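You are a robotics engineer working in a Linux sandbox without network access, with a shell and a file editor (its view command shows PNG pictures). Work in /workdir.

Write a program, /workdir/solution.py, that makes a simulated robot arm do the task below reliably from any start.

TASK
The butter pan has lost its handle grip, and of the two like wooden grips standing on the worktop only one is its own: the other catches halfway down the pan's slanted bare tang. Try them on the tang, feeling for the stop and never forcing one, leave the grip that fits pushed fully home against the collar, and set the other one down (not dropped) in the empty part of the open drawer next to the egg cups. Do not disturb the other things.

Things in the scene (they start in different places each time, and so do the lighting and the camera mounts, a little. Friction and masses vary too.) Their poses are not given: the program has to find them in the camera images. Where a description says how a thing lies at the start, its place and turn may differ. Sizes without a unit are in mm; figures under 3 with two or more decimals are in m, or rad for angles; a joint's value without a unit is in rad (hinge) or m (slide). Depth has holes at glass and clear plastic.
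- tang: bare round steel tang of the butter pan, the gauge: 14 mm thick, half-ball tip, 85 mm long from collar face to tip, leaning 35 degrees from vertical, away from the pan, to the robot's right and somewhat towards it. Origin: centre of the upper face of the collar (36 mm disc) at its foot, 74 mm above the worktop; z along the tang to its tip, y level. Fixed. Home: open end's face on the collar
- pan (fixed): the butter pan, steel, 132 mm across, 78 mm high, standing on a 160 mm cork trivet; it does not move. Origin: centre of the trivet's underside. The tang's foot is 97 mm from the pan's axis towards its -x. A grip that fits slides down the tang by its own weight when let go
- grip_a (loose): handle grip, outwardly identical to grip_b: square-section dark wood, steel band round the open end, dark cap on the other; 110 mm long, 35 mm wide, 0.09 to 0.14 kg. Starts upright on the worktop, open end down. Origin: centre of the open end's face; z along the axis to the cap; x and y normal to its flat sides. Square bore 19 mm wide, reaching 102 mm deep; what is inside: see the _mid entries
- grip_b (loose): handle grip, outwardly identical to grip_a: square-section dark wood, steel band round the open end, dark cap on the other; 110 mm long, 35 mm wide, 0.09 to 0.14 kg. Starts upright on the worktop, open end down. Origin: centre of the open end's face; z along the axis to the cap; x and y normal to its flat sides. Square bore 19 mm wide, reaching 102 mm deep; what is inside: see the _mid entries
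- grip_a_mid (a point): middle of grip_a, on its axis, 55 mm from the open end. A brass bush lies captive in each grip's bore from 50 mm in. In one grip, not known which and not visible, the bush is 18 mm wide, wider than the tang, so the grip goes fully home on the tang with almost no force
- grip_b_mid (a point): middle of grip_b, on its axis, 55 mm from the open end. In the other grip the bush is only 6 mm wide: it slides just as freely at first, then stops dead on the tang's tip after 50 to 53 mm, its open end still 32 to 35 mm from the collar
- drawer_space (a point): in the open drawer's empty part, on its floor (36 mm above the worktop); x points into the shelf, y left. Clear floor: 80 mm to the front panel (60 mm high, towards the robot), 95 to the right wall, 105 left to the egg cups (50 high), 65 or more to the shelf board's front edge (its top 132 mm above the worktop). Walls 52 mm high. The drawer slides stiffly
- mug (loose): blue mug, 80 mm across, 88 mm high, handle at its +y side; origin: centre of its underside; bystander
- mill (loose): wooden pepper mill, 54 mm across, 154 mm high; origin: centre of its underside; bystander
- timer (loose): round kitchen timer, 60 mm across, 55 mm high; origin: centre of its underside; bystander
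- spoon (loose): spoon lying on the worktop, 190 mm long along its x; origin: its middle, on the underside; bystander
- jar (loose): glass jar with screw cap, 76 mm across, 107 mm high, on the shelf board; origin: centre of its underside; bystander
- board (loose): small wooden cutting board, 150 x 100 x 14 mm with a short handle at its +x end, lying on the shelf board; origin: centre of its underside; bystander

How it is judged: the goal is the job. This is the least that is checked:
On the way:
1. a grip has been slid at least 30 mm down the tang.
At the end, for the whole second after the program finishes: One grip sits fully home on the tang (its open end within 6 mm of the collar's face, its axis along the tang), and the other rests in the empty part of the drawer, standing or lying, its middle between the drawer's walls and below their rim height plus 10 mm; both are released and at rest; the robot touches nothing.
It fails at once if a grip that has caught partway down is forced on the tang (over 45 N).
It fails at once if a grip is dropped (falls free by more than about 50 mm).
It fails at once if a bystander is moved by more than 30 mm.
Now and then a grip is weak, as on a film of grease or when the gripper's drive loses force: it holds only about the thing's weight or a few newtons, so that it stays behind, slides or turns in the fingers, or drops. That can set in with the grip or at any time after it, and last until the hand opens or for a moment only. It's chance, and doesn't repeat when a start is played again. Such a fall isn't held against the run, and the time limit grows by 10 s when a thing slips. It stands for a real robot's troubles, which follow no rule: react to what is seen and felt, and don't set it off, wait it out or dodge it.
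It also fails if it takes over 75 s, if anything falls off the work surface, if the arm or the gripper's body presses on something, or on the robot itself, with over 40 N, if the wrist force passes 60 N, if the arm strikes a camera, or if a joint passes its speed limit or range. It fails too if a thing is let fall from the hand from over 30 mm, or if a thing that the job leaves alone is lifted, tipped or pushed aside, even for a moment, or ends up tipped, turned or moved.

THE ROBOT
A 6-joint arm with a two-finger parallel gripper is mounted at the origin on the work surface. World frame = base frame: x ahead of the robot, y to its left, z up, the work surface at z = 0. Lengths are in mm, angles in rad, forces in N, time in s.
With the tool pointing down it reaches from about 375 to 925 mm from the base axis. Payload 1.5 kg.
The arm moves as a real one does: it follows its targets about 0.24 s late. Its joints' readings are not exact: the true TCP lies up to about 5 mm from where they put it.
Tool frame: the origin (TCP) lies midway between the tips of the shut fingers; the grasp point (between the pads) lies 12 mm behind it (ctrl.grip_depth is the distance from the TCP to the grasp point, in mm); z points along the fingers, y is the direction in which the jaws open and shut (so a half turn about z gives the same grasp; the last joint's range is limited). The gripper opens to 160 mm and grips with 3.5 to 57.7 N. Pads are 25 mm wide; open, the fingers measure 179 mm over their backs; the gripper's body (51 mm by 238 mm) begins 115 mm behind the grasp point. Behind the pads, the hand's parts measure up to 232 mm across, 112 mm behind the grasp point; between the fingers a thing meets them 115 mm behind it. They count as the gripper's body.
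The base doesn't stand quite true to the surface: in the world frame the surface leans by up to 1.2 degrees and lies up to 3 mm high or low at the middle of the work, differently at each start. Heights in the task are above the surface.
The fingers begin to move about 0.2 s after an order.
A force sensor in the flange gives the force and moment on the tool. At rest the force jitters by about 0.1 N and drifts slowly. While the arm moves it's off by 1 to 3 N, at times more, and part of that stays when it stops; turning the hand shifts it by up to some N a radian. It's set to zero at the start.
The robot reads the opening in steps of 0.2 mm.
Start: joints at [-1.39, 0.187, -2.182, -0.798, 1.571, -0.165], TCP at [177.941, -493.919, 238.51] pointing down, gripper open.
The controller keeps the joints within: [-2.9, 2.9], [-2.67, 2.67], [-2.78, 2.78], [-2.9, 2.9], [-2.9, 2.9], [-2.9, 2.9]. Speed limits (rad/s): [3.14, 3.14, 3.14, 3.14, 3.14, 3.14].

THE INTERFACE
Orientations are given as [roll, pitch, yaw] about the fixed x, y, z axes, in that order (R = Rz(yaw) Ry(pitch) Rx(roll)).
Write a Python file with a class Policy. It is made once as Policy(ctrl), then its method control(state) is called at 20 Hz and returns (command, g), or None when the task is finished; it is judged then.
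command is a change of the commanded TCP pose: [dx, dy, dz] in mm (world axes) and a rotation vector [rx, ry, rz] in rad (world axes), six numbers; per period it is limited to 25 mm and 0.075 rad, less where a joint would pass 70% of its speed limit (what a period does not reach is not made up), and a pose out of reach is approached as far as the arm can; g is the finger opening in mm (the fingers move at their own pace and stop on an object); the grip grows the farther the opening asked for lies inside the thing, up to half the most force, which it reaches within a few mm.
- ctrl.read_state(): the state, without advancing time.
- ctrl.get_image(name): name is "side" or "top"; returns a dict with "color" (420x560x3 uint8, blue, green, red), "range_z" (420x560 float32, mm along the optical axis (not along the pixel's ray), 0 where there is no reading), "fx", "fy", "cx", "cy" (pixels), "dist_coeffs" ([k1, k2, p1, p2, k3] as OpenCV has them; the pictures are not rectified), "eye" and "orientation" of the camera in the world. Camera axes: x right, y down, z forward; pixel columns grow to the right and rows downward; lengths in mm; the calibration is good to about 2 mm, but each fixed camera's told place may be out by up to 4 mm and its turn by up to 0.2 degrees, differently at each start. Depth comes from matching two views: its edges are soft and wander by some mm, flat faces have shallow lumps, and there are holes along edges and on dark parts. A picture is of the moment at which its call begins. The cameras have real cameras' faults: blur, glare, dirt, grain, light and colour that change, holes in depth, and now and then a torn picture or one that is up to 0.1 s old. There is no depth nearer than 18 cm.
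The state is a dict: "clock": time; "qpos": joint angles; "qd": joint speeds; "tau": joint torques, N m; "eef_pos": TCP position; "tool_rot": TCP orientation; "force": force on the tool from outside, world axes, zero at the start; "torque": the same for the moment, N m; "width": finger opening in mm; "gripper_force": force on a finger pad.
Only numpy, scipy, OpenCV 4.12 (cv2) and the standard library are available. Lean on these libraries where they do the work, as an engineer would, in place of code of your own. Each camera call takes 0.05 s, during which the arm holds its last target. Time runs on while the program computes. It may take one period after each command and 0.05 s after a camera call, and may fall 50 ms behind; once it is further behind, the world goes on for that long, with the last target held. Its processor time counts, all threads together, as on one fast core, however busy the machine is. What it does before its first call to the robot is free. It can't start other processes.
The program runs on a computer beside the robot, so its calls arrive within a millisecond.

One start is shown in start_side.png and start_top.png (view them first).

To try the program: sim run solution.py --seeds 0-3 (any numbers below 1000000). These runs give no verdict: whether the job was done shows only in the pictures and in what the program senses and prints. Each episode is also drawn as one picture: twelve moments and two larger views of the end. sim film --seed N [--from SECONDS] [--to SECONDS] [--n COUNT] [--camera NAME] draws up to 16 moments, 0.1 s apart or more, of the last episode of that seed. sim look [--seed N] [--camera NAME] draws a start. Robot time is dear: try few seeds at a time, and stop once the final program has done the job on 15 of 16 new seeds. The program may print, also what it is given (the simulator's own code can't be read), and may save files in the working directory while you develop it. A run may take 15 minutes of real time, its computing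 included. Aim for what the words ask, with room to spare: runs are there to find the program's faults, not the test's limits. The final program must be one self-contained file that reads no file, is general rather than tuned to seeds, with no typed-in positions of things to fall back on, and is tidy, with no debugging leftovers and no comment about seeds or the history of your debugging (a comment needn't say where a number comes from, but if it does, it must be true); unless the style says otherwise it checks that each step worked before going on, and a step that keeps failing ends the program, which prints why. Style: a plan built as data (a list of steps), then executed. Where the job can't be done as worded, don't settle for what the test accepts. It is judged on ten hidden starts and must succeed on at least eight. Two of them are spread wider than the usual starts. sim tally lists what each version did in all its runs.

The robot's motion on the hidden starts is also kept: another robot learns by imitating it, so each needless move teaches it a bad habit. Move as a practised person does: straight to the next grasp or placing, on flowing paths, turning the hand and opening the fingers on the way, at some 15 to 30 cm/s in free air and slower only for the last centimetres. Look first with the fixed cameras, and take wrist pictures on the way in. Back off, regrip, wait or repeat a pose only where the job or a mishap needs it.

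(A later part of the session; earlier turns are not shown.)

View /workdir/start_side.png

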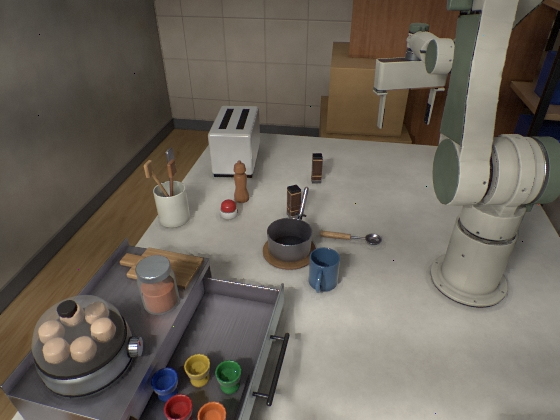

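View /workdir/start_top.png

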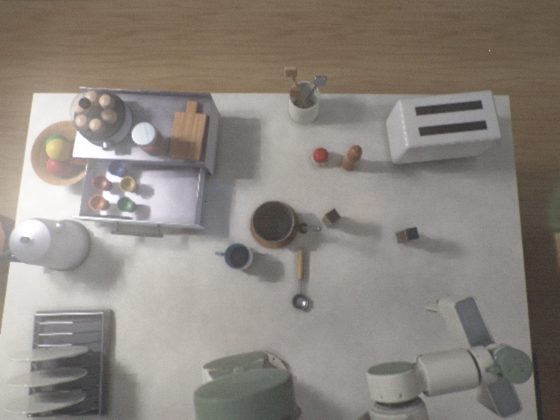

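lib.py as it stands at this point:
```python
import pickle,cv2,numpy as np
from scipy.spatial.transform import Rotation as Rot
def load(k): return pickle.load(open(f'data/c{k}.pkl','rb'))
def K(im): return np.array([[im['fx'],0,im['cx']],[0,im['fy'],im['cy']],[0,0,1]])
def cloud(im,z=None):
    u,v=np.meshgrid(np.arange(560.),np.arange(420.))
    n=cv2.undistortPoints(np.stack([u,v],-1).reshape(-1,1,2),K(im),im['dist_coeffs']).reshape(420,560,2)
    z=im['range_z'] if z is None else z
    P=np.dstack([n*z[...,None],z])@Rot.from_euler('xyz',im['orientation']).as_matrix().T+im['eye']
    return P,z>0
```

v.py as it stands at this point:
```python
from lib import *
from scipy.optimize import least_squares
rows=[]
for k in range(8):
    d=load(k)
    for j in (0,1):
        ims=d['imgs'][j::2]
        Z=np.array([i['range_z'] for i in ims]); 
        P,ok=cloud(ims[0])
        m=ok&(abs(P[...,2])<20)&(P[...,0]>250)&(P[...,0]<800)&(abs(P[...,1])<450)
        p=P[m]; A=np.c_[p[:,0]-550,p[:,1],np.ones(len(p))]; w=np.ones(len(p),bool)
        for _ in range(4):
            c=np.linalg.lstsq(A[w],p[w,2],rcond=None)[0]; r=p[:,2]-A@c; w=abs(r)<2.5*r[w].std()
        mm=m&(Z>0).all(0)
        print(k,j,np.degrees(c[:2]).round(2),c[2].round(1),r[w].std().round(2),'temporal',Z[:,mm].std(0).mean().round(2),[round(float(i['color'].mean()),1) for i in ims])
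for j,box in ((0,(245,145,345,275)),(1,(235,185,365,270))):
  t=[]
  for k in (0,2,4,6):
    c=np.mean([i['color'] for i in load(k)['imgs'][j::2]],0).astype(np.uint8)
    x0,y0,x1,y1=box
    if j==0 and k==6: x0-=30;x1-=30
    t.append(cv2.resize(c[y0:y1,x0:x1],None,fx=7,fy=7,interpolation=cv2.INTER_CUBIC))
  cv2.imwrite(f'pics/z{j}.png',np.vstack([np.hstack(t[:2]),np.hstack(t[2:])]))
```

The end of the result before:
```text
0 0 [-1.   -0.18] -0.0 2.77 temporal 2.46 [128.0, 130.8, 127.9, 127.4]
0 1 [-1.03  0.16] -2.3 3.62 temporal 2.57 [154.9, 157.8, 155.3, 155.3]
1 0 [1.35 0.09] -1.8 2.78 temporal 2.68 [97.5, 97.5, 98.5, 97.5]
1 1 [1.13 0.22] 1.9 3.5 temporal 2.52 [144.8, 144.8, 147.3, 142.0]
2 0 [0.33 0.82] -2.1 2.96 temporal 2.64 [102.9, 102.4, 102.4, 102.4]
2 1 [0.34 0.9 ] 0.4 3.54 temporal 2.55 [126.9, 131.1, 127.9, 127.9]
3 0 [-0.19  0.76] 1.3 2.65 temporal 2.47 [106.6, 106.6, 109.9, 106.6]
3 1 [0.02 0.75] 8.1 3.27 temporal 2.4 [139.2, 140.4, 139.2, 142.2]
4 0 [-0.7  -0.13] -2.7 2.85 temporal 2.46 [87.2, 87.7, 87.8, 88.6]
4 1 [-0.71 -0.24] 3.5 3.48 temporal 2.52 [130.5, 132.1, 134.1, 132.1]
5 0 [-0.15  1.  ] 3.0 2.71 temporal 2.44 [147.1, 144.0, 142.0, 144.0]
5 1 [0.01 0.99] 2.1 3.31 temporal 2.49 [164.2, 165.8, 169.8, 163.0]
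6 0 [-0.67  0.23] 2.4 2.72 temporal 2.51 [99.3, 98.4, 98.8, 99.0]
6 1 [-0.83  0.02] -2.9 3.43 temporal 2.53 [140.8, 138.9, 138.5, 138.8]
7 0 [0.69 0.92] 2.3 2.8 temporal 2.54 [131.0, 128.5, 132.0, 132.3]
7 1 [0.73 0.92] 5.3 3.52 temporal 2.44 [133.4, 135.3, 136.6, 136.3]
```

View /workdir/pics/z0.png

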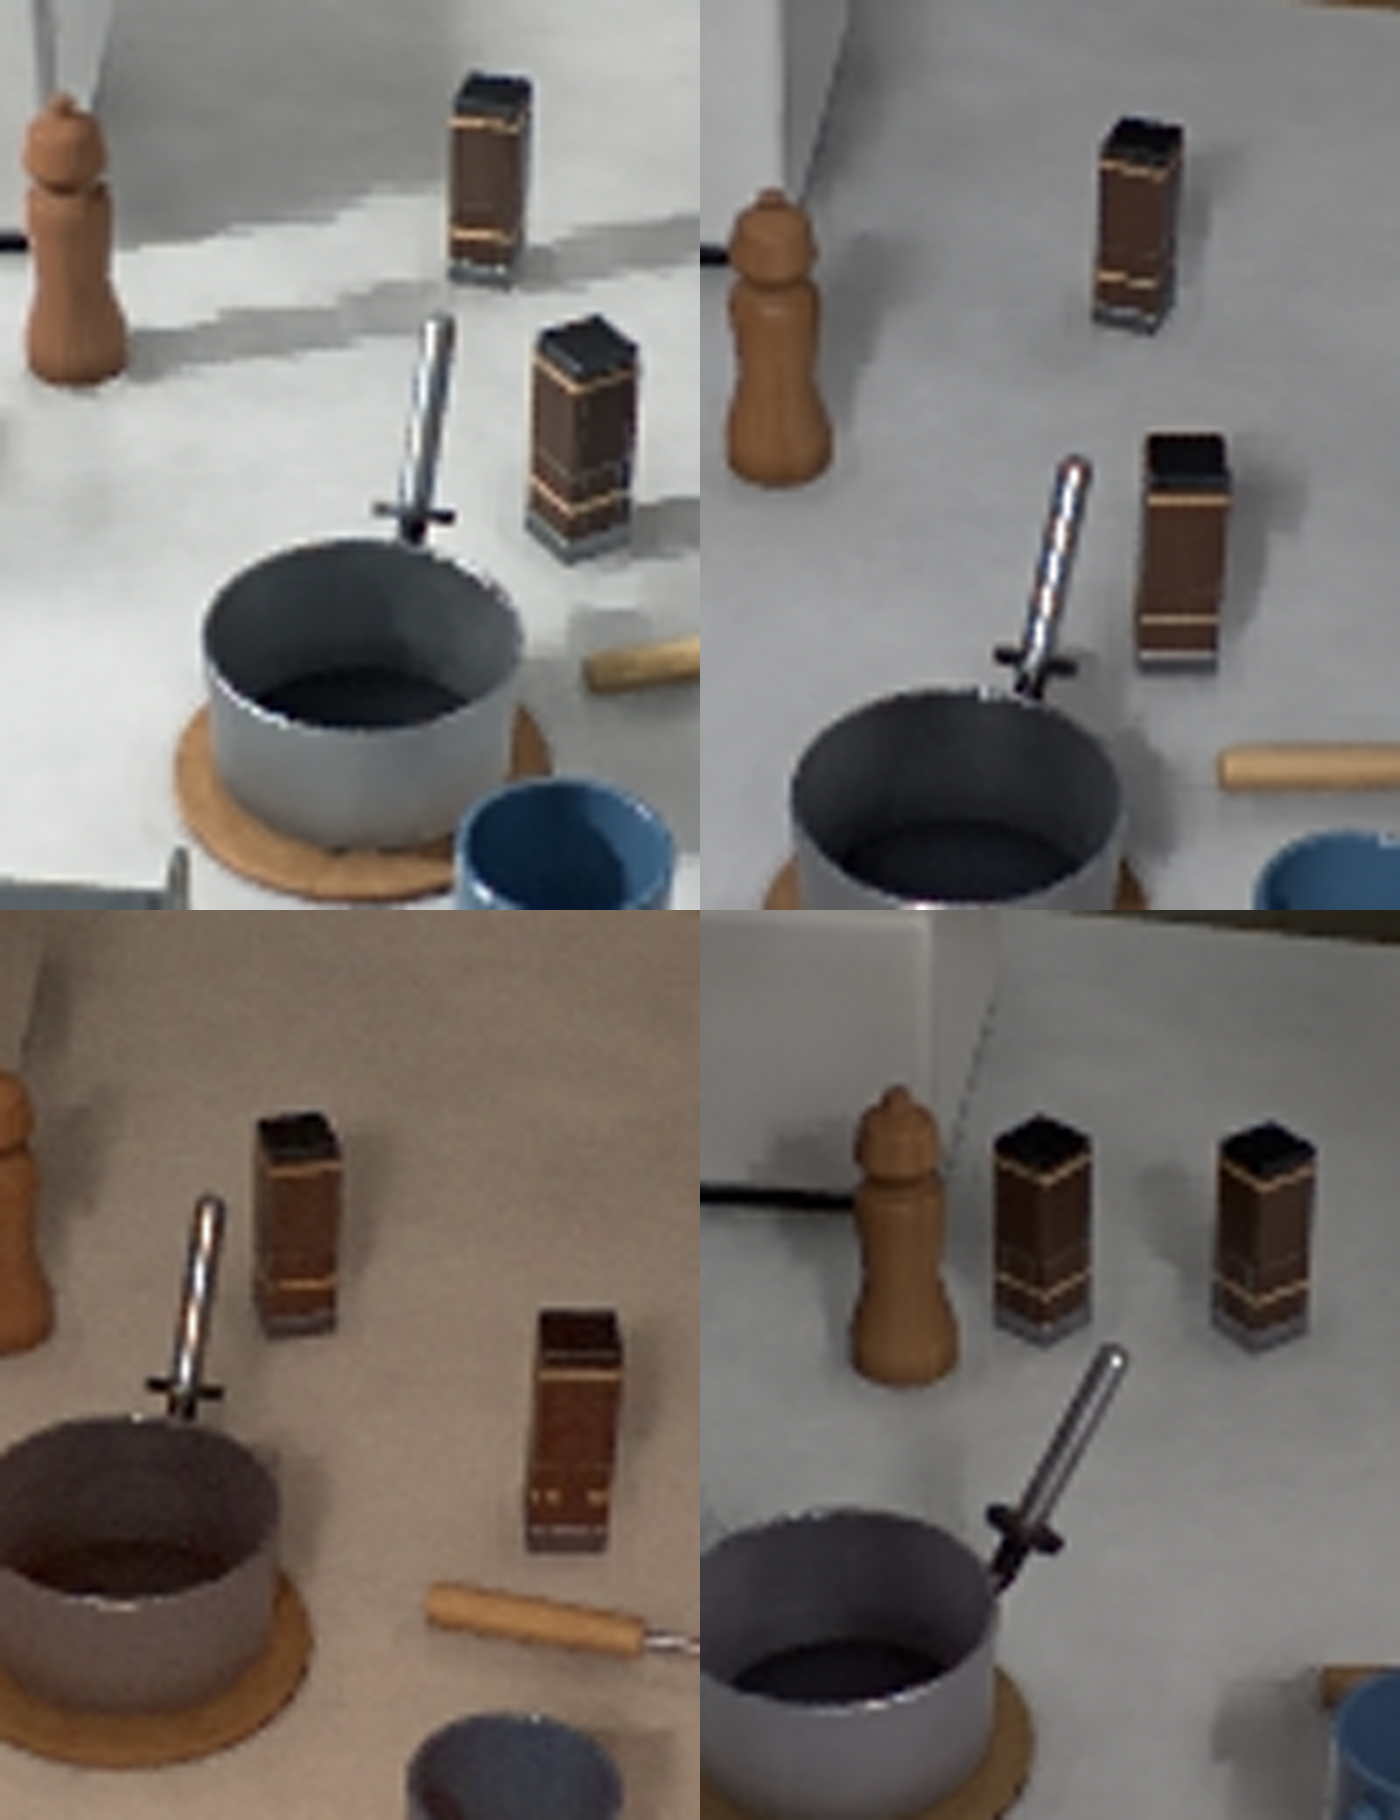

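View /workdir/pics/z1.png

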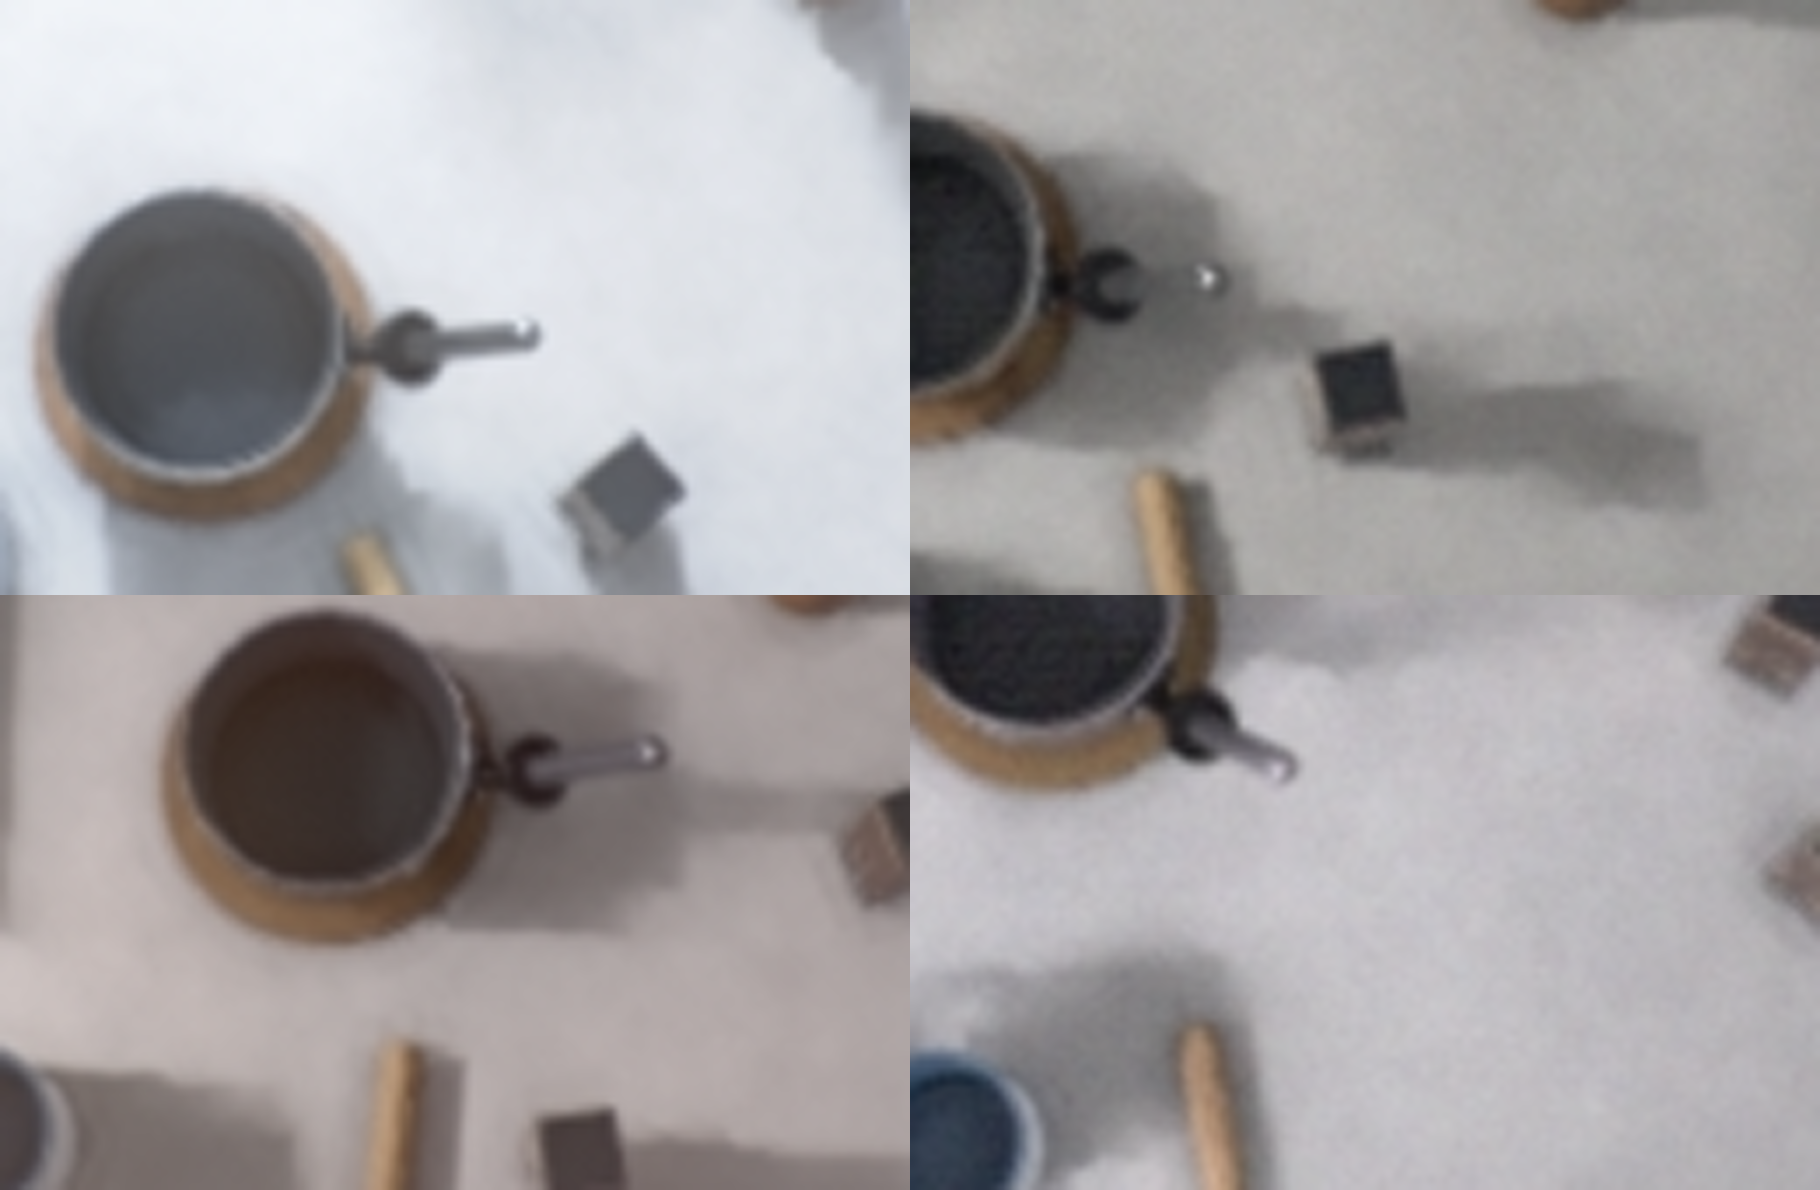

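```bash
cd /workdir; cat > per.py <<'E'
import cv2
import numpy as np
from scipy import ndimage, optimize
from scipy.spatial.transform import Rotation

GRIP_LENGTH, GRIP_WIDTH = 110.0, 35.0
GRIP_RINGS = (24.0, 100.0)
GRIP_BAND = 9.0
TANG_LENGTH, TANG_RADIUS, TANG_LEAN = 85.0, 7.0, np.radians(35)
COLLAR_RADIUS, COLLAR_THICKNESS = 18.0, 4.0
PAN_RADIUS, PAN_HEIGHT, TRIVET_RADIUS, TRIVET_HEIGHT = 66.0, 78.0, 80.0, 8.0
DRAWER_FLOOR = 36.0
REACH = (375.0, 925.0)
X, Y, Z = np.eye(3)

def unit(v):
    return v / np.linalg.norm(v, axis=-1, keepdims=True)

def pose(position=(0, 0, 0), rotvec=(0, 0, 0)):
    T = np.eye(4)
    T[:3, :3] = Rotation.from_rotvec(rotvec).as_matrix()
    T[:3, 3] = position
    return T

def apply(T, points):
    return points @ T[:3, :3].T + T[:3, 3]

PAN_TO_TANG = pose((-97, 0, 74), -TANG_LEAN * Y)

class Camera:
    ZOOM = 2
    def __init__(self, image):
        h, w = image["range_z"].shape
        K = np.array([[image["fx"], 0, image["cx"]], [0, image["fy"], image["cy"]], [0, 0, 1]])
        dist = np.asarray(image["dist_coeffs"], float)
        self.K = np.diag([self.ZOOM, self.ZOOM, 1.0]) @ K
        self.maps = cv2.initUndistortRectifyMap(K, dist, None, self.K, (w * self.ZOOM, h * self.ZOOM), cv2.CV_32FC1)
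        pixels = np.dstack(np.meshgrid(np.arange(w), np.arange(h))).astype(np.float32)
        rays = cv2.undistortPoints(pixels.reshape(-1, 1, 2), K, dist).reshape(h, w, 2)
        self.R = Rotation.from_euler("xyz", image["orientation"]).as_matrix()
        self.rays = (np.dstack([rays, np.ones((h, w))]) @ self.R.T).astype(np.float32)
        self.eye = np.array(image["eye"], float)
    def project(self, points):
        q = (points - self.eye) @ (self.K @ self.R.T).T
        return (q[..., :2] / q[..., 2:]).astype(np.float32)

class View:
    def __init__(self, camera, images):
        self.camera, self.images = camera, images
        stack = np.array([im["color"] for im in images], np.float32)
        if len(stack) == 3:
            a, b, c = stack
            colour = np.maximum(np.minimum(a, b), np.minimum(np.maximum(a, b), c))
        else:
            colour = stack.mean(0)
        both = cv2.transform(colour, np.array([[.5, .5, 0], [0, .5, .5]], np.float32))
        both /= np.percentile(both[::8, ::8], 75)
        both = cv2.GaussianBlur(cv2.remap(both, *camera.maps, cv2.INTER_CUBIC), (0, 0), 0.8)
        self.cool, self.warm = cv2.split(both)
    def cloud(self):
        depth = np.array([im["range_z"] for im in self.images])
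        count = (depth > 0).sum(0)
        mean = depth.sum(0) / np.maximum(count, 1)
        spread = np.where(depth > 0, np.abs(depth - mean), 0).max(0)
        ok = (count > 0) & (spread < 20)
        return self.camera.rays[ok] * mean[ok][:, None] + self.camera.eye

STEP, RIDGE = 0, 1

def edgels(points, along, outward, kind=STEP, weight=1.0):
    points = np.atleast_2d(points)
    rows = np.empty((len(points), 11))
    rows[:, :3], rows[:, 3:6], rows[:, 6:9], rows[:, 9], rows[:, 10] = points, along, outward, kind, weight
    return rows

def line(a, b, outward, kind=STEP, weight=1.0):
    count = max(2, int(np.linalg.norm(b - a) / 5))
    return edgels(a + np.outer((np.arange(count) + .5) / count, b - a), unit(b - a), outward, kind, weight)

def grip_edges(eye, held_above=None):
    half = GRIP_WIDTH / 2
    normals = [X, Y, -X, -Y]
    seen = [eye @ n > half for n in normals]
    top = GRIP_LENGTH if held_above is None else held_above
    rows = []
    for i, n in enumerate(normals):
        m = normals[(i + 1) % 4]
        if seen[i] != seen[(i + 1) % 4]:
            corner = half * (n + m)
            rows.append(line(corner + 3 * Z, corner + (top - 3) * Z, n + m))
        def across(z, outward, kind=STEP, weight=1.0):
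            if z <= top or i % 2 == 0:
                rows.append(line(half * (n - .85 * m) + z * Z, half * (n + .85 * m) + z * Z, outward, kind, weight))
        if seen[i] != (eye[2] < 0):
            across(0, n - Z)
        if seen[i] != (eye[2] > GRIP_LENGTH) and held_above is None:
            across(GRIP_LENGTH, n + Z, weight=2)
        slant = unit(eye - half * n - 55 * Z) @ n
        if slant > 0.3:
            for z in GRIP_RINGS:
                across(z, Z, RIDGE)
            across(GRIP_BAND, -Z)
    return np.vstack(rows)

def disc_edges(eye, radius, low, high, count, weight=1.0):
    a = np.arange(count) * 2 * np.pi / count
    out = np.c_[np.cos(a), np.sin(a), 0 * a]
    facing = (eye - radius * out) @ np.diag([1, 1, 0]) * out
    facing = facing.sum(1) > 0
    z = np.where(facing == (eye[2] > high), low, high) if not low <= eye[2] <= high else None
    ...
E
cat > v.py <<'E'
# first look at the top-down height map, and the grips' stripes
from lib import *
import per
out=[]
for k in range(8):
    d=load(k); 
    H=[]
    for j in (0,1):
        ims=d['imgs'][j::2][:3]; cam=per.Camera(ims[0]); p=per.View(cam,ims).cloud()
        i=((p[:,:2]-(200,-700))/4).astype(int); m=(i>=0).all(1)&(i<(190,350)).all(1)
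        h=np.full((190,350),-50.); np.maximum.at(h,tuple(i[m].T),p[m,2]); H.append(h)
    if k in(0,3,6): out.append(np.hstack([cv2.applyColorMap(np.clip((h[::-1,::-1]+20)/280*255,0,255).astype(np.uint8),cv2.COLORMAP_TURBO) for h in H]))
cv2.imwrite('pics/h.png',cv2.resize(np.vstack(out),None,fx=2.5,fy=2.5,interpolation=cv2.INTER_NEAREST))
E
python3 v.py
```

View /workdir/pics/h.png

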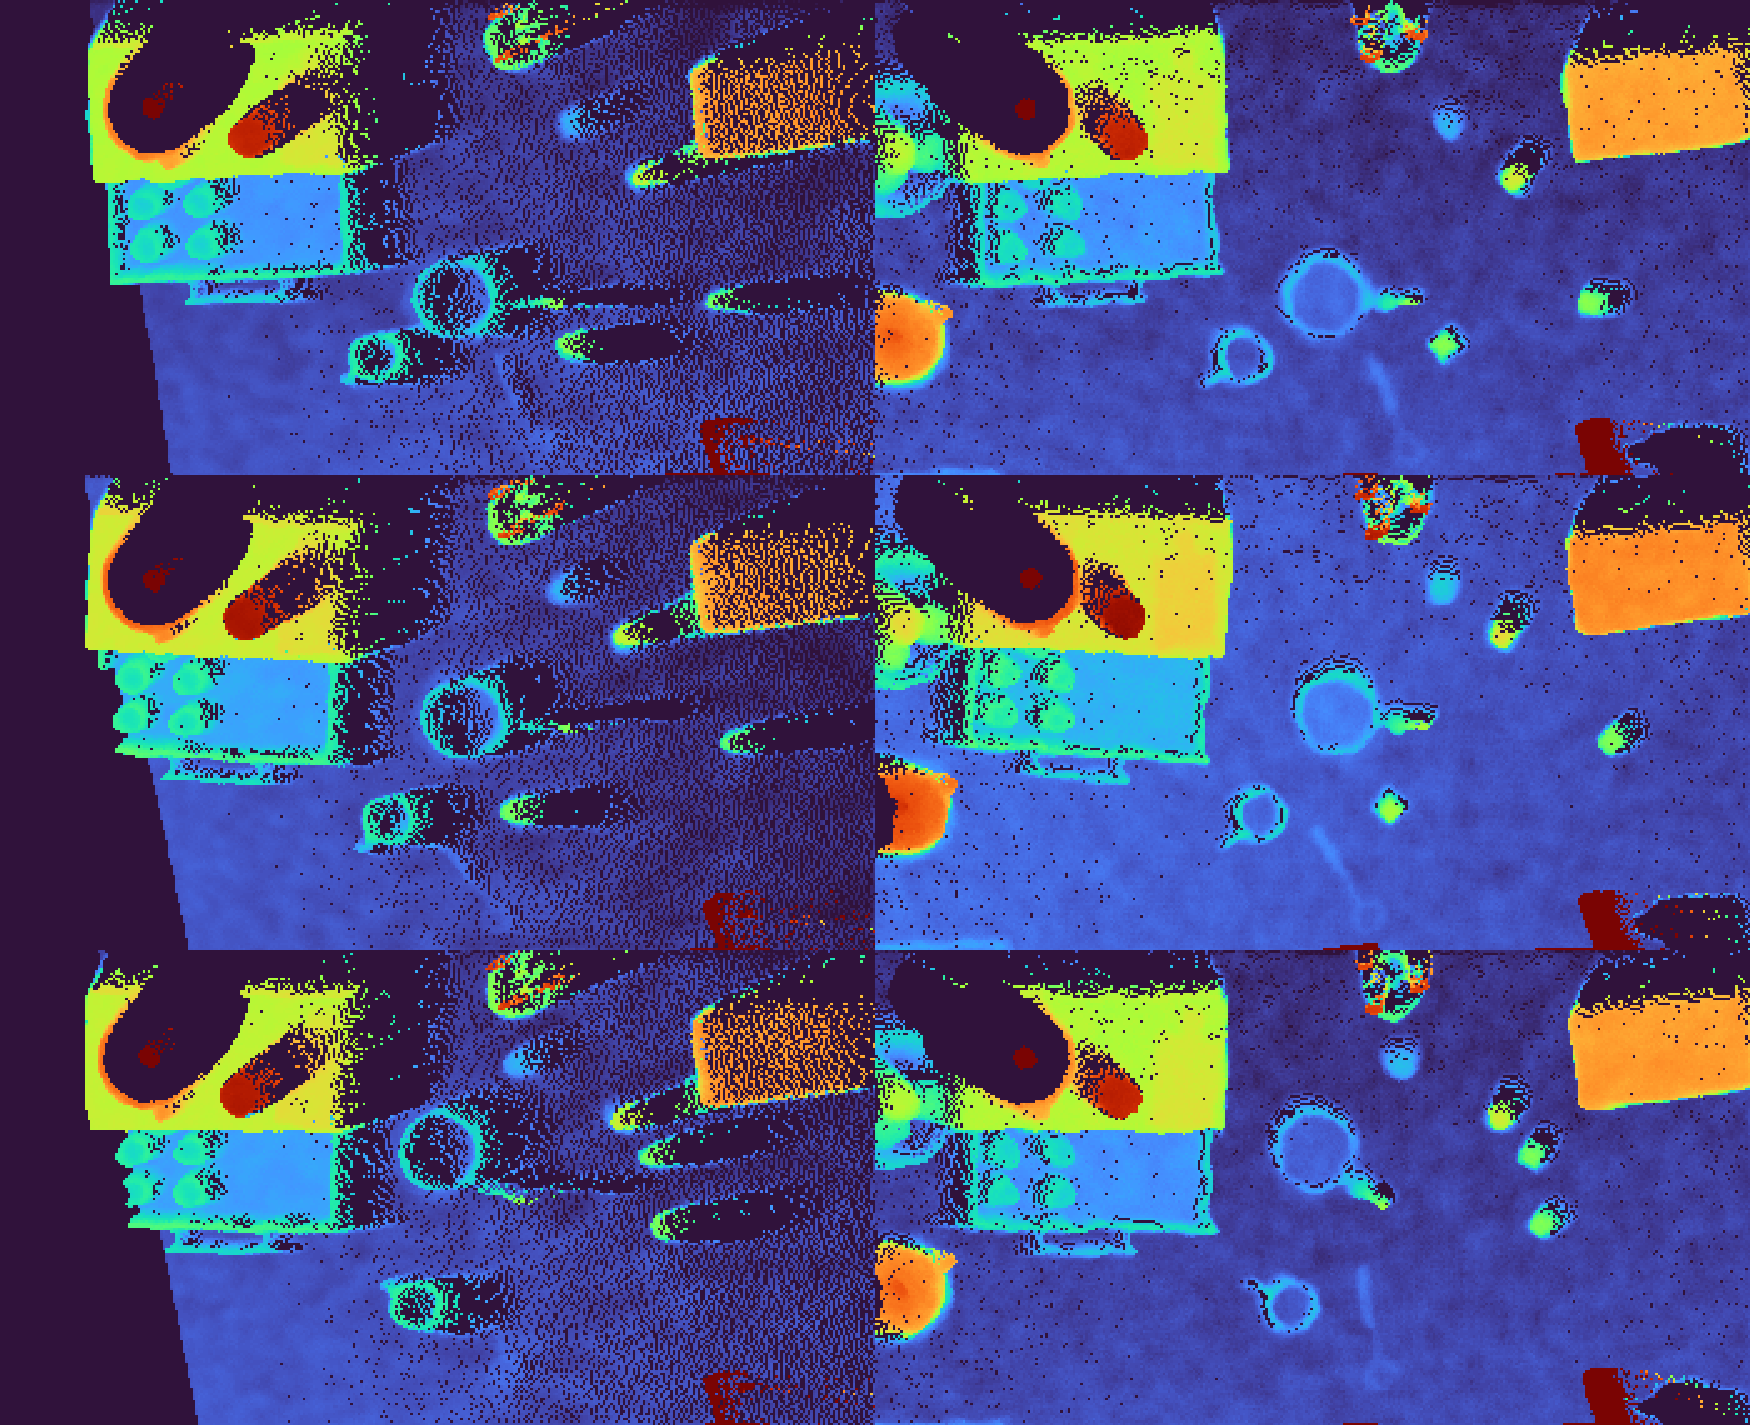

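```bash
cd /workdir; python3 - <<'E'
s=open('per.py').read()
s=s[:s.index('def disc_edges')]
s+='''
def disc_edges(eye, radius, low, high, count, weight=1.0):
    angle = np.arange(count) * 2 * np.pi / count
    out = np.c_[np.cos(angle), np.sin(angle), 0 * angle]
    near = out @ eye > radius
    upper = near != (eye[2] > (low + high) / 2)
    return edgels(radius * out + np.outer(np.where(upper, high, low), Z), np.cross(Z, out),
                  out + np.outer(np.where(upper, 1, -1), Z), STEP, weight), near

def moved(T, rows):
    return np.c_[apply(T, rows[:, :3]), rows[:, 3:6] @ T[:3, :3].T, rows[:, 6:9] @ T[:3, :3].T, rows[:, 9:]]

def tang_edges(eye):
    collar, _ = disc_edges(eye, COLLAR_RADIUS, -COLLAR_THICKNESS, 0, 20)
    rows = [collar[np.abs(collar[:, 1]) > 8]]
    ball = (TANG_LENGTH - TANG_RADIUS) * Z
    side = unit(np.cross(Z, eye))
    up = unit(np.cross(eye, side))
    for s in (side, -side):
        rows.append(line(TANG_RADIUS * s + 15 * Z, TANG_RADIUS * s + ball, s))
    angle = np.radians([-50, -17, 17, 50])
    out = np.outer(np.cos(angle), up) + np.outer(np.sin(angle), side)
    rows.append(edgels(ball + TANG_RADIUS * out, np.cross(unit(eye), out), out))
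    return np.vstack(rows)

def pot_edges(eye):
    rim, near = disc_edges(eye, PAN_RADIUS, PAN_HEIGHT, PAN_HEIGHT, 60, 0.5)
    trivet, front = disc_edges(eye, TRIVET_RADIUS, 0, TRIVET_HEIGHT, 60, 0.5)
    sight = unit(eye - trivet[:, :3])
    at_rim = trivet[:, :3] + sight * (PAN_HEIGHT - trivet[:, 2:3]) / sight[:, 2:]
    clear = (np.linalg.norm(at_rim[:, :2], axis=1) > PAN_RADIUS + 6) & (trivet[:, :3] @ unit(eye * (1, 1, 0)) > -20)
    return np.vstack([rim[~near], trivet[clear | front]])

def pan_edges(eye):
    return np.vstack([pot_edges(eye), moved(PAN_TO_TANG, tang_edges(apply(np.linalg.inv(PAN_TO_TANG), eye)))])

class Outline:
    def __init__(self, views, model, T):
        self.parts = []
        for view in views:
            camera = view.camera
            rows = model(apply(np.linalg.inv(T), camera.eye))
            world = moved(T, rows)
            at = camera.project(world[:, :3])
            along = camera.project(world[:, :3] + 5 * world[:, 3:6]) - at
            normal = unit(along[:, ::-1] * (1, -1) + 1e-6)
            outward = camera.project(world[:, :3] + 5 * world[:, 6:9]) - at
            normal *= np.sign((normal * outward).sum(1, keepdims=True))
            size = np.linalg.norm(along, axis=1)
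            weight = rows[:, 10] * size / size.max()
            self.parts.append((view, rows[:, :3], normal.astype(np.float32), rows[:, 9] == RIDGE, weight))
        self.total = sum(part[-1].sum() for part in self.parts)

    def score(self, poses, reach=1.0):
        total = 0
        for view, points, normal, ridge, weight in self.parts:
            at = view.camera.project(points @ poses[:, :3, :3].transpose(0, 2, 1) + poses[:, None, :3, 3])
            def read(image, which, offset):
                return cv2.remap(image, at[:, which] + np.float32(offset) * normal[which], None, cv2.INTER_LINEAR, borderMode=cv2.BORDER_REPLICATE)
            response = np.empty(at.shape[:2], np.float32)
            response[:, ~ridge] = read(view.cool, ~ridge, 1.3 * reach) - read(view.cool, ~ridge, -1.3 * reach)
            if ridge.any():
                response[:, ridge] = 2 * (read(view.warm, ridge, 0) - np.maximum(read(view.warm, ridge, 3), read(view.warm, ridge, -3)))
            total = total + (response / np.sqrt(np.abs(response) + 0.05)) @ weight
        return total / self.total

def nudged(T, changes, pivot=(0, 0, 0)):
    changes = np.atleast_2d(changes)
    D = np.tile(np.eye(4), (len(changes), 1, 1))
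    D[:, :3, :3] = Rotation.from_rotvec(np.radians(changes[:, 3:])).as_matrix()
    D[:, :3, 3] = changes[:, :3] + pivot - D[:, :3, :3] @ np.asarray(pivot, float)
    return T @ D

def grid(spans, steps):
    axes = [np.arange(-round(s / d), round(s / d) + 1) * d for s, d in zip(spans, np.broadcast_to(steps, 6))]
    return np.stack(np.meshgrid(*axes, indexing="ij"), -1).reshape(-1, 6)

def search(views, model, T, spans, steps, pivot=(0, 0, 0)):
    poses = nudged(T, grid(spans, steps), pivot)
    scores = Outline(views, model, T).score(poses, reach=1.8)
    return poses[scores.argmax()], scores.max()

def refine(views, model, T, spans, pivot=(0, 0, 0)):
    stencil = grid(np.sign(spans), 1) * spans
    outline = Outline(views, model, T)
    for scale in (1, 1, .5, .5, .5, .25, .25, .25, .12, .12):
        poses = nudged(T, stencil * scale, pivot)
        scores = outline.score(poses)
        T = poses[scores.argmax()]
    return T, scores.max()

def best(results):
    return max(results, key=lambda r: r[1])

def fit_plane(cloud):
    radius = np.hypot(cloud[:, 0], cloud[:, 1])
    p = cloud[(np.abs(cloud[:, 2]) < 25) & (cloud[:, 0] > 200) & (radius < 850)][::5]
    A = np.c_[p[:, :2], np.ones(len(p))]
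    keep = np.ones(len(p), bool)
    for _ in range(5):
        plane = np.linalg.lstsq(A[keep], p[keep, 2], rcond=None)[0]
        error = p[:, 2] - A @ plane
        keep = np.abs(error) < 2.5 * error[keep].std()
    return plane

class Relief:
    CELL = 4.0
    CORNER = np.array([100.0, -800.0])
    SHAPE = (225, 400)
    def __init__(self, clouds, planes):
        self.height = np.full(self.SHAPE, -100, np.float32)
        for cloud, plane in zip(clouds, planes):
            h = cloud[:, 2] - cloud[:, :2] @ plane[:2] - plane[2]
            cells = np.round((cloud[:, :2] - self.CORNER) / self.CELL).astype(int)
            ok = (cells >= 0).all(1) & (cells < self.SHAPE).all(1) & (h < 300)
            np.maximum.at(self.height, tuple(cells[ok].T), h[ok].astype(np.float32))
        self.height = np.where(self.height > -50, cv2.medianBlur(self.height, 3), cv2.dilate(cv2.medianBlur(self.height, 3), np.ones((3, 3))))
        self.xy = np.dstack(np.indices(self.SHAPE)) * self.CELL + self.CORNER
        radius = np.linalg.norm(self.xy, axis=2)
        self.reachable = (radius > REACH[0] - 50) & (radius < REACH[1])
    def share(self, low, high, inner, outer):
        n = int(outer / self.CELL) + 1
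        r = np.hypot(*np.mgrid[-n:n + 1, -n:n + 1]) * self.CELL
        kernel = ((r >= inner) & (r <= outer)).astype(np.float32)
        return cv2.filter2D(((self.height > low) & (self.height < high)).astype(np.float32), -1, kernel / kernel.sum())
    def peaks(self, score, count, apart):
        score = np.where(self.reachable, score, -np.inf)
        for _ in range(count):
            cell = np.unravel_index(score.argmax(), self.SHAPE)
            yield self.xy[cell], score[cell]
            score = np.where(np.linalg.norm(self.xy - self.xy[cell], axis=2) < apart, -np.inf, score)

class Scene:
    def __init__(self, views):
        clouds = [v.cloud() for v in views]
        self.planes = [fit_plane(c) for c in clouds]
        self.plane = 0.65 * self.planes[0] + 0.35 * self.planes[1]
        self.up = unit(np.append(-self.plane[:2], 1))
        self.relief = Relief(clouds, self.planes)
        self.pan = self.find_pan(views)
        self.tang = self.pan @ PAN_TO_TANG
        self.grips = self.find_standing(views, self.relief)
        self.drawer = self.find_drawer()

    def on_worktop(self, xy, yaw=0.0, height=0.0):
        return pose(np.append(xy, xy @ self.plane[:2] + self.plane[2] + height), np.cross(Z, self.up)) @ pose(rotvec=yaw * Z)

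    def find_pan(self, views):
        r = self.relief
        ring = r.share(30, 95, 58, 68) - r.share(45, 400, 0, 44) - r.share(30, 400, 80, 92)
        xy, likeness = next(r.peaks(ring, 1, 0))
        T, _ = search(views[1:], pot_edges, self.on_worktop(xy, np.pi / 2), (16, 16, 0, 0, 0, 0), 2)
        T, _ = best(search(views, pan_edges, nudged(T, (0, 0, 0, 0, 0, turn))[0], (3, 3, 0, 0, 0, 7.5), (3, 3, 1, 1, 1, 1.5)) for turn in range(-75, 76, 15))
        fits = [refine([v], pan_edges, search([v], pan_edges, T, (15, 10, 0, 0, 0, 2), (2, 2, 1, 1, 1, 1))[0], (1, 1, 0, 0, 0, .6)) for v in views]
        side, top = (f[0][:3, 3] for f in fits)
        self.dbg=dict(ring=likeness,sc=[f[1] for f in fits],d=(side-top)[:2],yaw=[np.degrees(np.arctan2(f[0][1,0],f[0][0,0])) for f in fits])
        T[:3, 3] = self.on_worktop(top[:2] + (0.5, 0.3) * (side - top)[:2])[:3, 3]
        for view, (fit, _) in zip(views, fits):
            view.camera.eye += T[:3, 3] - fit[:3, 3]
        T[:3, :3] = fits[0][0][:3, :3]
        T, score = refine(views, pan_edges, T, (.5, .5, 0, 0, 0, .4))
        self.dbg['j']=score
        return T

    def find_standing(self, views, r):
        tops = r.share(92, 122, 0, 14) - r.share(125, 400, 0, 24) - r.share(85, 400, 32, 44)
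        found = []
        self.dbg['g']=[]
        for xy, likeness in r.peaks(tops, 4, 40):
            T, _ = best(search(views, grip_edges, self.on_worktop(xy, np.radians(yaw)), (10, 10, 0, 0, 0, 0), 2) for yaw in range(0, 90, 10))
            T, _ = refine(views, grip_edges, T, (1, 1, 0, 0, 0, 3))
            found.append(refine(views, grip_edges, T, (.5, .5, 0, 0, 0, 1)))
            self.dbg['g'].append((likeness,found[-1][1]))
        return [T for T, score in sorted(found, key=lambda f: -f[1])[:2]]

    def find_drawer(self):
        r = self.relief
        floor = np.abs(r.height - DRAWER_FLOOR) < 10
        floor = ndimage.binary_closing(floor, iterations=2)
        room = ndimage.distance_transform_edt(floor) * r.CELL * r.reachable
        widest = room.max()
        self.dbg['room']=widest
        return self.on_worktop(r.xy[room > 0.9 * widest].mean(0), height=DRAWER_FLOOR)
'''
open('per.py','w').write(s)
E
cat > t.py <<'E'
from lib import *
import per,time,sys
np.set_printoptions(precision=2,suppress=True,linewidth=200,legacy='1.25')
def scene(k):
    d=load(k)
    views=[per.View(per.Camera(d['imgs'][j]),d['imgs'][j::2][:3]) for j in (0,1)]
    return views,per.Scene(views)
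def draw(v,items,c,size=(130,100),z=4):
    img=cv2.remap(v.images[0]['color'],*v.camera.maps,cv2.INTER_CUBIC)
    u=v.camera.project(c).astype(int)
    img=cv2.resize(cv2.getRectSubPix(img,size,(float(u[0]),float(u[1]))),None,fx=z,fy=z,interpolation=cv2.INTER_CUBIC)
    for m,T in items:
        rows=m(per.apply(np.linalg.inv(T),v.camera.eye))
        for p,r in zip(v.camera.project(per.apply(T,rows[:,:3])),rows):
            q=(p-u+np.array(size)/2)*z-.5
            cv2.circle(img,tuple(np.round(q*4).astype(int).tolist()),5,(0,0,255) if r[9] else (0,255,0),-1,cv2.LINE_AA,2)
    return img
if __name__=='__main__':
  rows=[]
  for k in range(8):
    t=time.process_time(); views,S=scene(k); t=time.process_time()-t
    print(k,round(t,2),{a:np.array(b) for a,b in S.dbg.items()},S.tang[:3,3],[g[:2,3] for g in S.grips],S.drawer[:3,3])
    it=[(per.pan_edges,S.pan)]+[(per.grip_edges,g) for g in S.grips]
    if k in(0,2,5,6):rows.append(np.hstack([draw(v,it,S.tang[:3,3]+(0,30,0),(150,130)) for v in views]+[draw(v,it,S.grips[0][:3,3]+(0,0,55),(60,130)) for v in views]))
  cv2.imwrite('pics/f.png',np.vstack(rows))
E
OMP_NUM_THREADS=1 python3 t.py
```

View /workdir/pics/f.png

```text
0 1.05 {'ring': array(0.88, dtype=float32), 'sc': array([0.42, 0.39]), 'd': array([ 4.28, -3.71]), 'yaw': array([83.  , 85.68]), 'j': array(0.41), 'g': array([[1.  , 0.44],
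       [1.  , 0.45],
       [0.59, 0.11],
       [0.58, 0.06]]), 'room': array(72.)} [ 472.95 -119.73   74.37] [array([ 472.86, -446.07]), array([ 404.67, -207.43])] [607.88 255.38  33.78]
1 0.98 {'ring': array(0.89, dtype=float32), 'sc': array([0.48, 0.23]), 'd': array([-1.52,  4.64]), 'yaw': array([59.78, 58.78]), 'j': array(0.35), 'g': array([[1.  , 0.41],
       [1.  , 0.44],
       [0.43, 0.05],
       [0.3 , 0.05]]), 'room': array(87.36)} [ 451.54 -110.11   70.53] [array([ 548.98, -244.31]), array([ 489.37, -462.5 ])] [569.52 256.    36.16]
2 0.9 {'ring': array(0.84, dtype=float32), 'sc': array([0.48, 0.24]), 'd': array([2.25, 8.53]), 'yaw': array([81.98, 82.35]), 'j': array(0.36), 'g': array([[1.  , 0.43],
       [1.  , 0.48],
       [0.41, 0.08],
       [0.36, 0.04]]), 'room': array(84.1)} [501.46 -39.43  71.92] [array([ 519.38, -430.68]), array([ 455.32, -144.19])] [579.78 279.56  39.04]
3 0.8 {'ring': array(0.91, dtype=float32), 'sc': array([0.39, 0.16]), 'd': array([-3.12,  0.  ]), 'yaw': array([85.35, 85.6 ]), 'j': array(0.27), 'g': array([[1.  , 0.43],
       [1.  , 0.38],
       [0.59, 0.05],
       [0.43, 0.07]]), 'room': array(69.86)} [ 564.24 -132.32   75.96] [array([ 422.84, -116.83]), array([ 532.89, -467.05])] [596.36 275.    43.09]
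4 0.82 {'ring': array(0.9, dtype=float32), 'sc': array([0.52, 0.28]), 'd': array([4.22, 5.22]), 'yaw': array([85.03, 85.11]), 'j': array(0.4), 'g': array([[1.  , 0.46],
       [1.  , 0.44],
       [0.59, 0.07],
       [0.37, 0.05]]), 'room': array(75.89)} [ 556.18 -169.64   73.52] [array([ 382.7 , -185.62]), array([ 528.62, -335.5 ])] [600.65 285.42  34.04]
5 0.81 {'ring': array(0.91, dtype=float32), 'sc': array([0.31, 0.26]), 'd': array([1.7 , 9.74]), 'yaw': array([52.32, 56.75]), 'j': array(0.26), 'g': array([[1.  , 0.48],
       [1.  , 0.53],
       [0.54, 0.07],
       [0.31, 0.01]]), 'room': array(83.52)} [ 645.25 -103.34   74.7 ] [array([ 505.49, -125.75]), array([ 475.03, -412.9 ])] [595.8  263.6   43.36]
6 0.84 {'ring': array(0.91, dtype=float32), 'sc': array([0.51, 0.38]), 'd': array([ 5.48, -2.96]), 'yaw': array([50.48, 52.77]), 'j': array(0.41), 'g': array([[1.  , 0.4 ],
       [1.  , 0.43],
       [0.77, 0.06],
       [0.33, 0.  ]]), 'room': array(69.05)} [574.07 -79.95  73.79] [array([ 627.01, -346.09]), array([ 517.33, -365.23])] [601.   275.22  36.34]
7 0.8 {'ring': array(0.91, dtype=float32), 'sc': array([0.42, 0.3 ]), 'd': array([6.31, 2.89]), 'yaw': array([57.27, 58.66]), 'j': array(0.35), 'g': array([[1.  , 0.48],
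       [1.  , 0.52],
       [0.41, 0.05],
       [0.41, 0.06]]), 'room': array(78.59)} [ 644.24 -139.11   76.  ] [array([ 499.96, -121.38]), array([ 497.96, -475.46])] [586.48 258.19  43.53]
```

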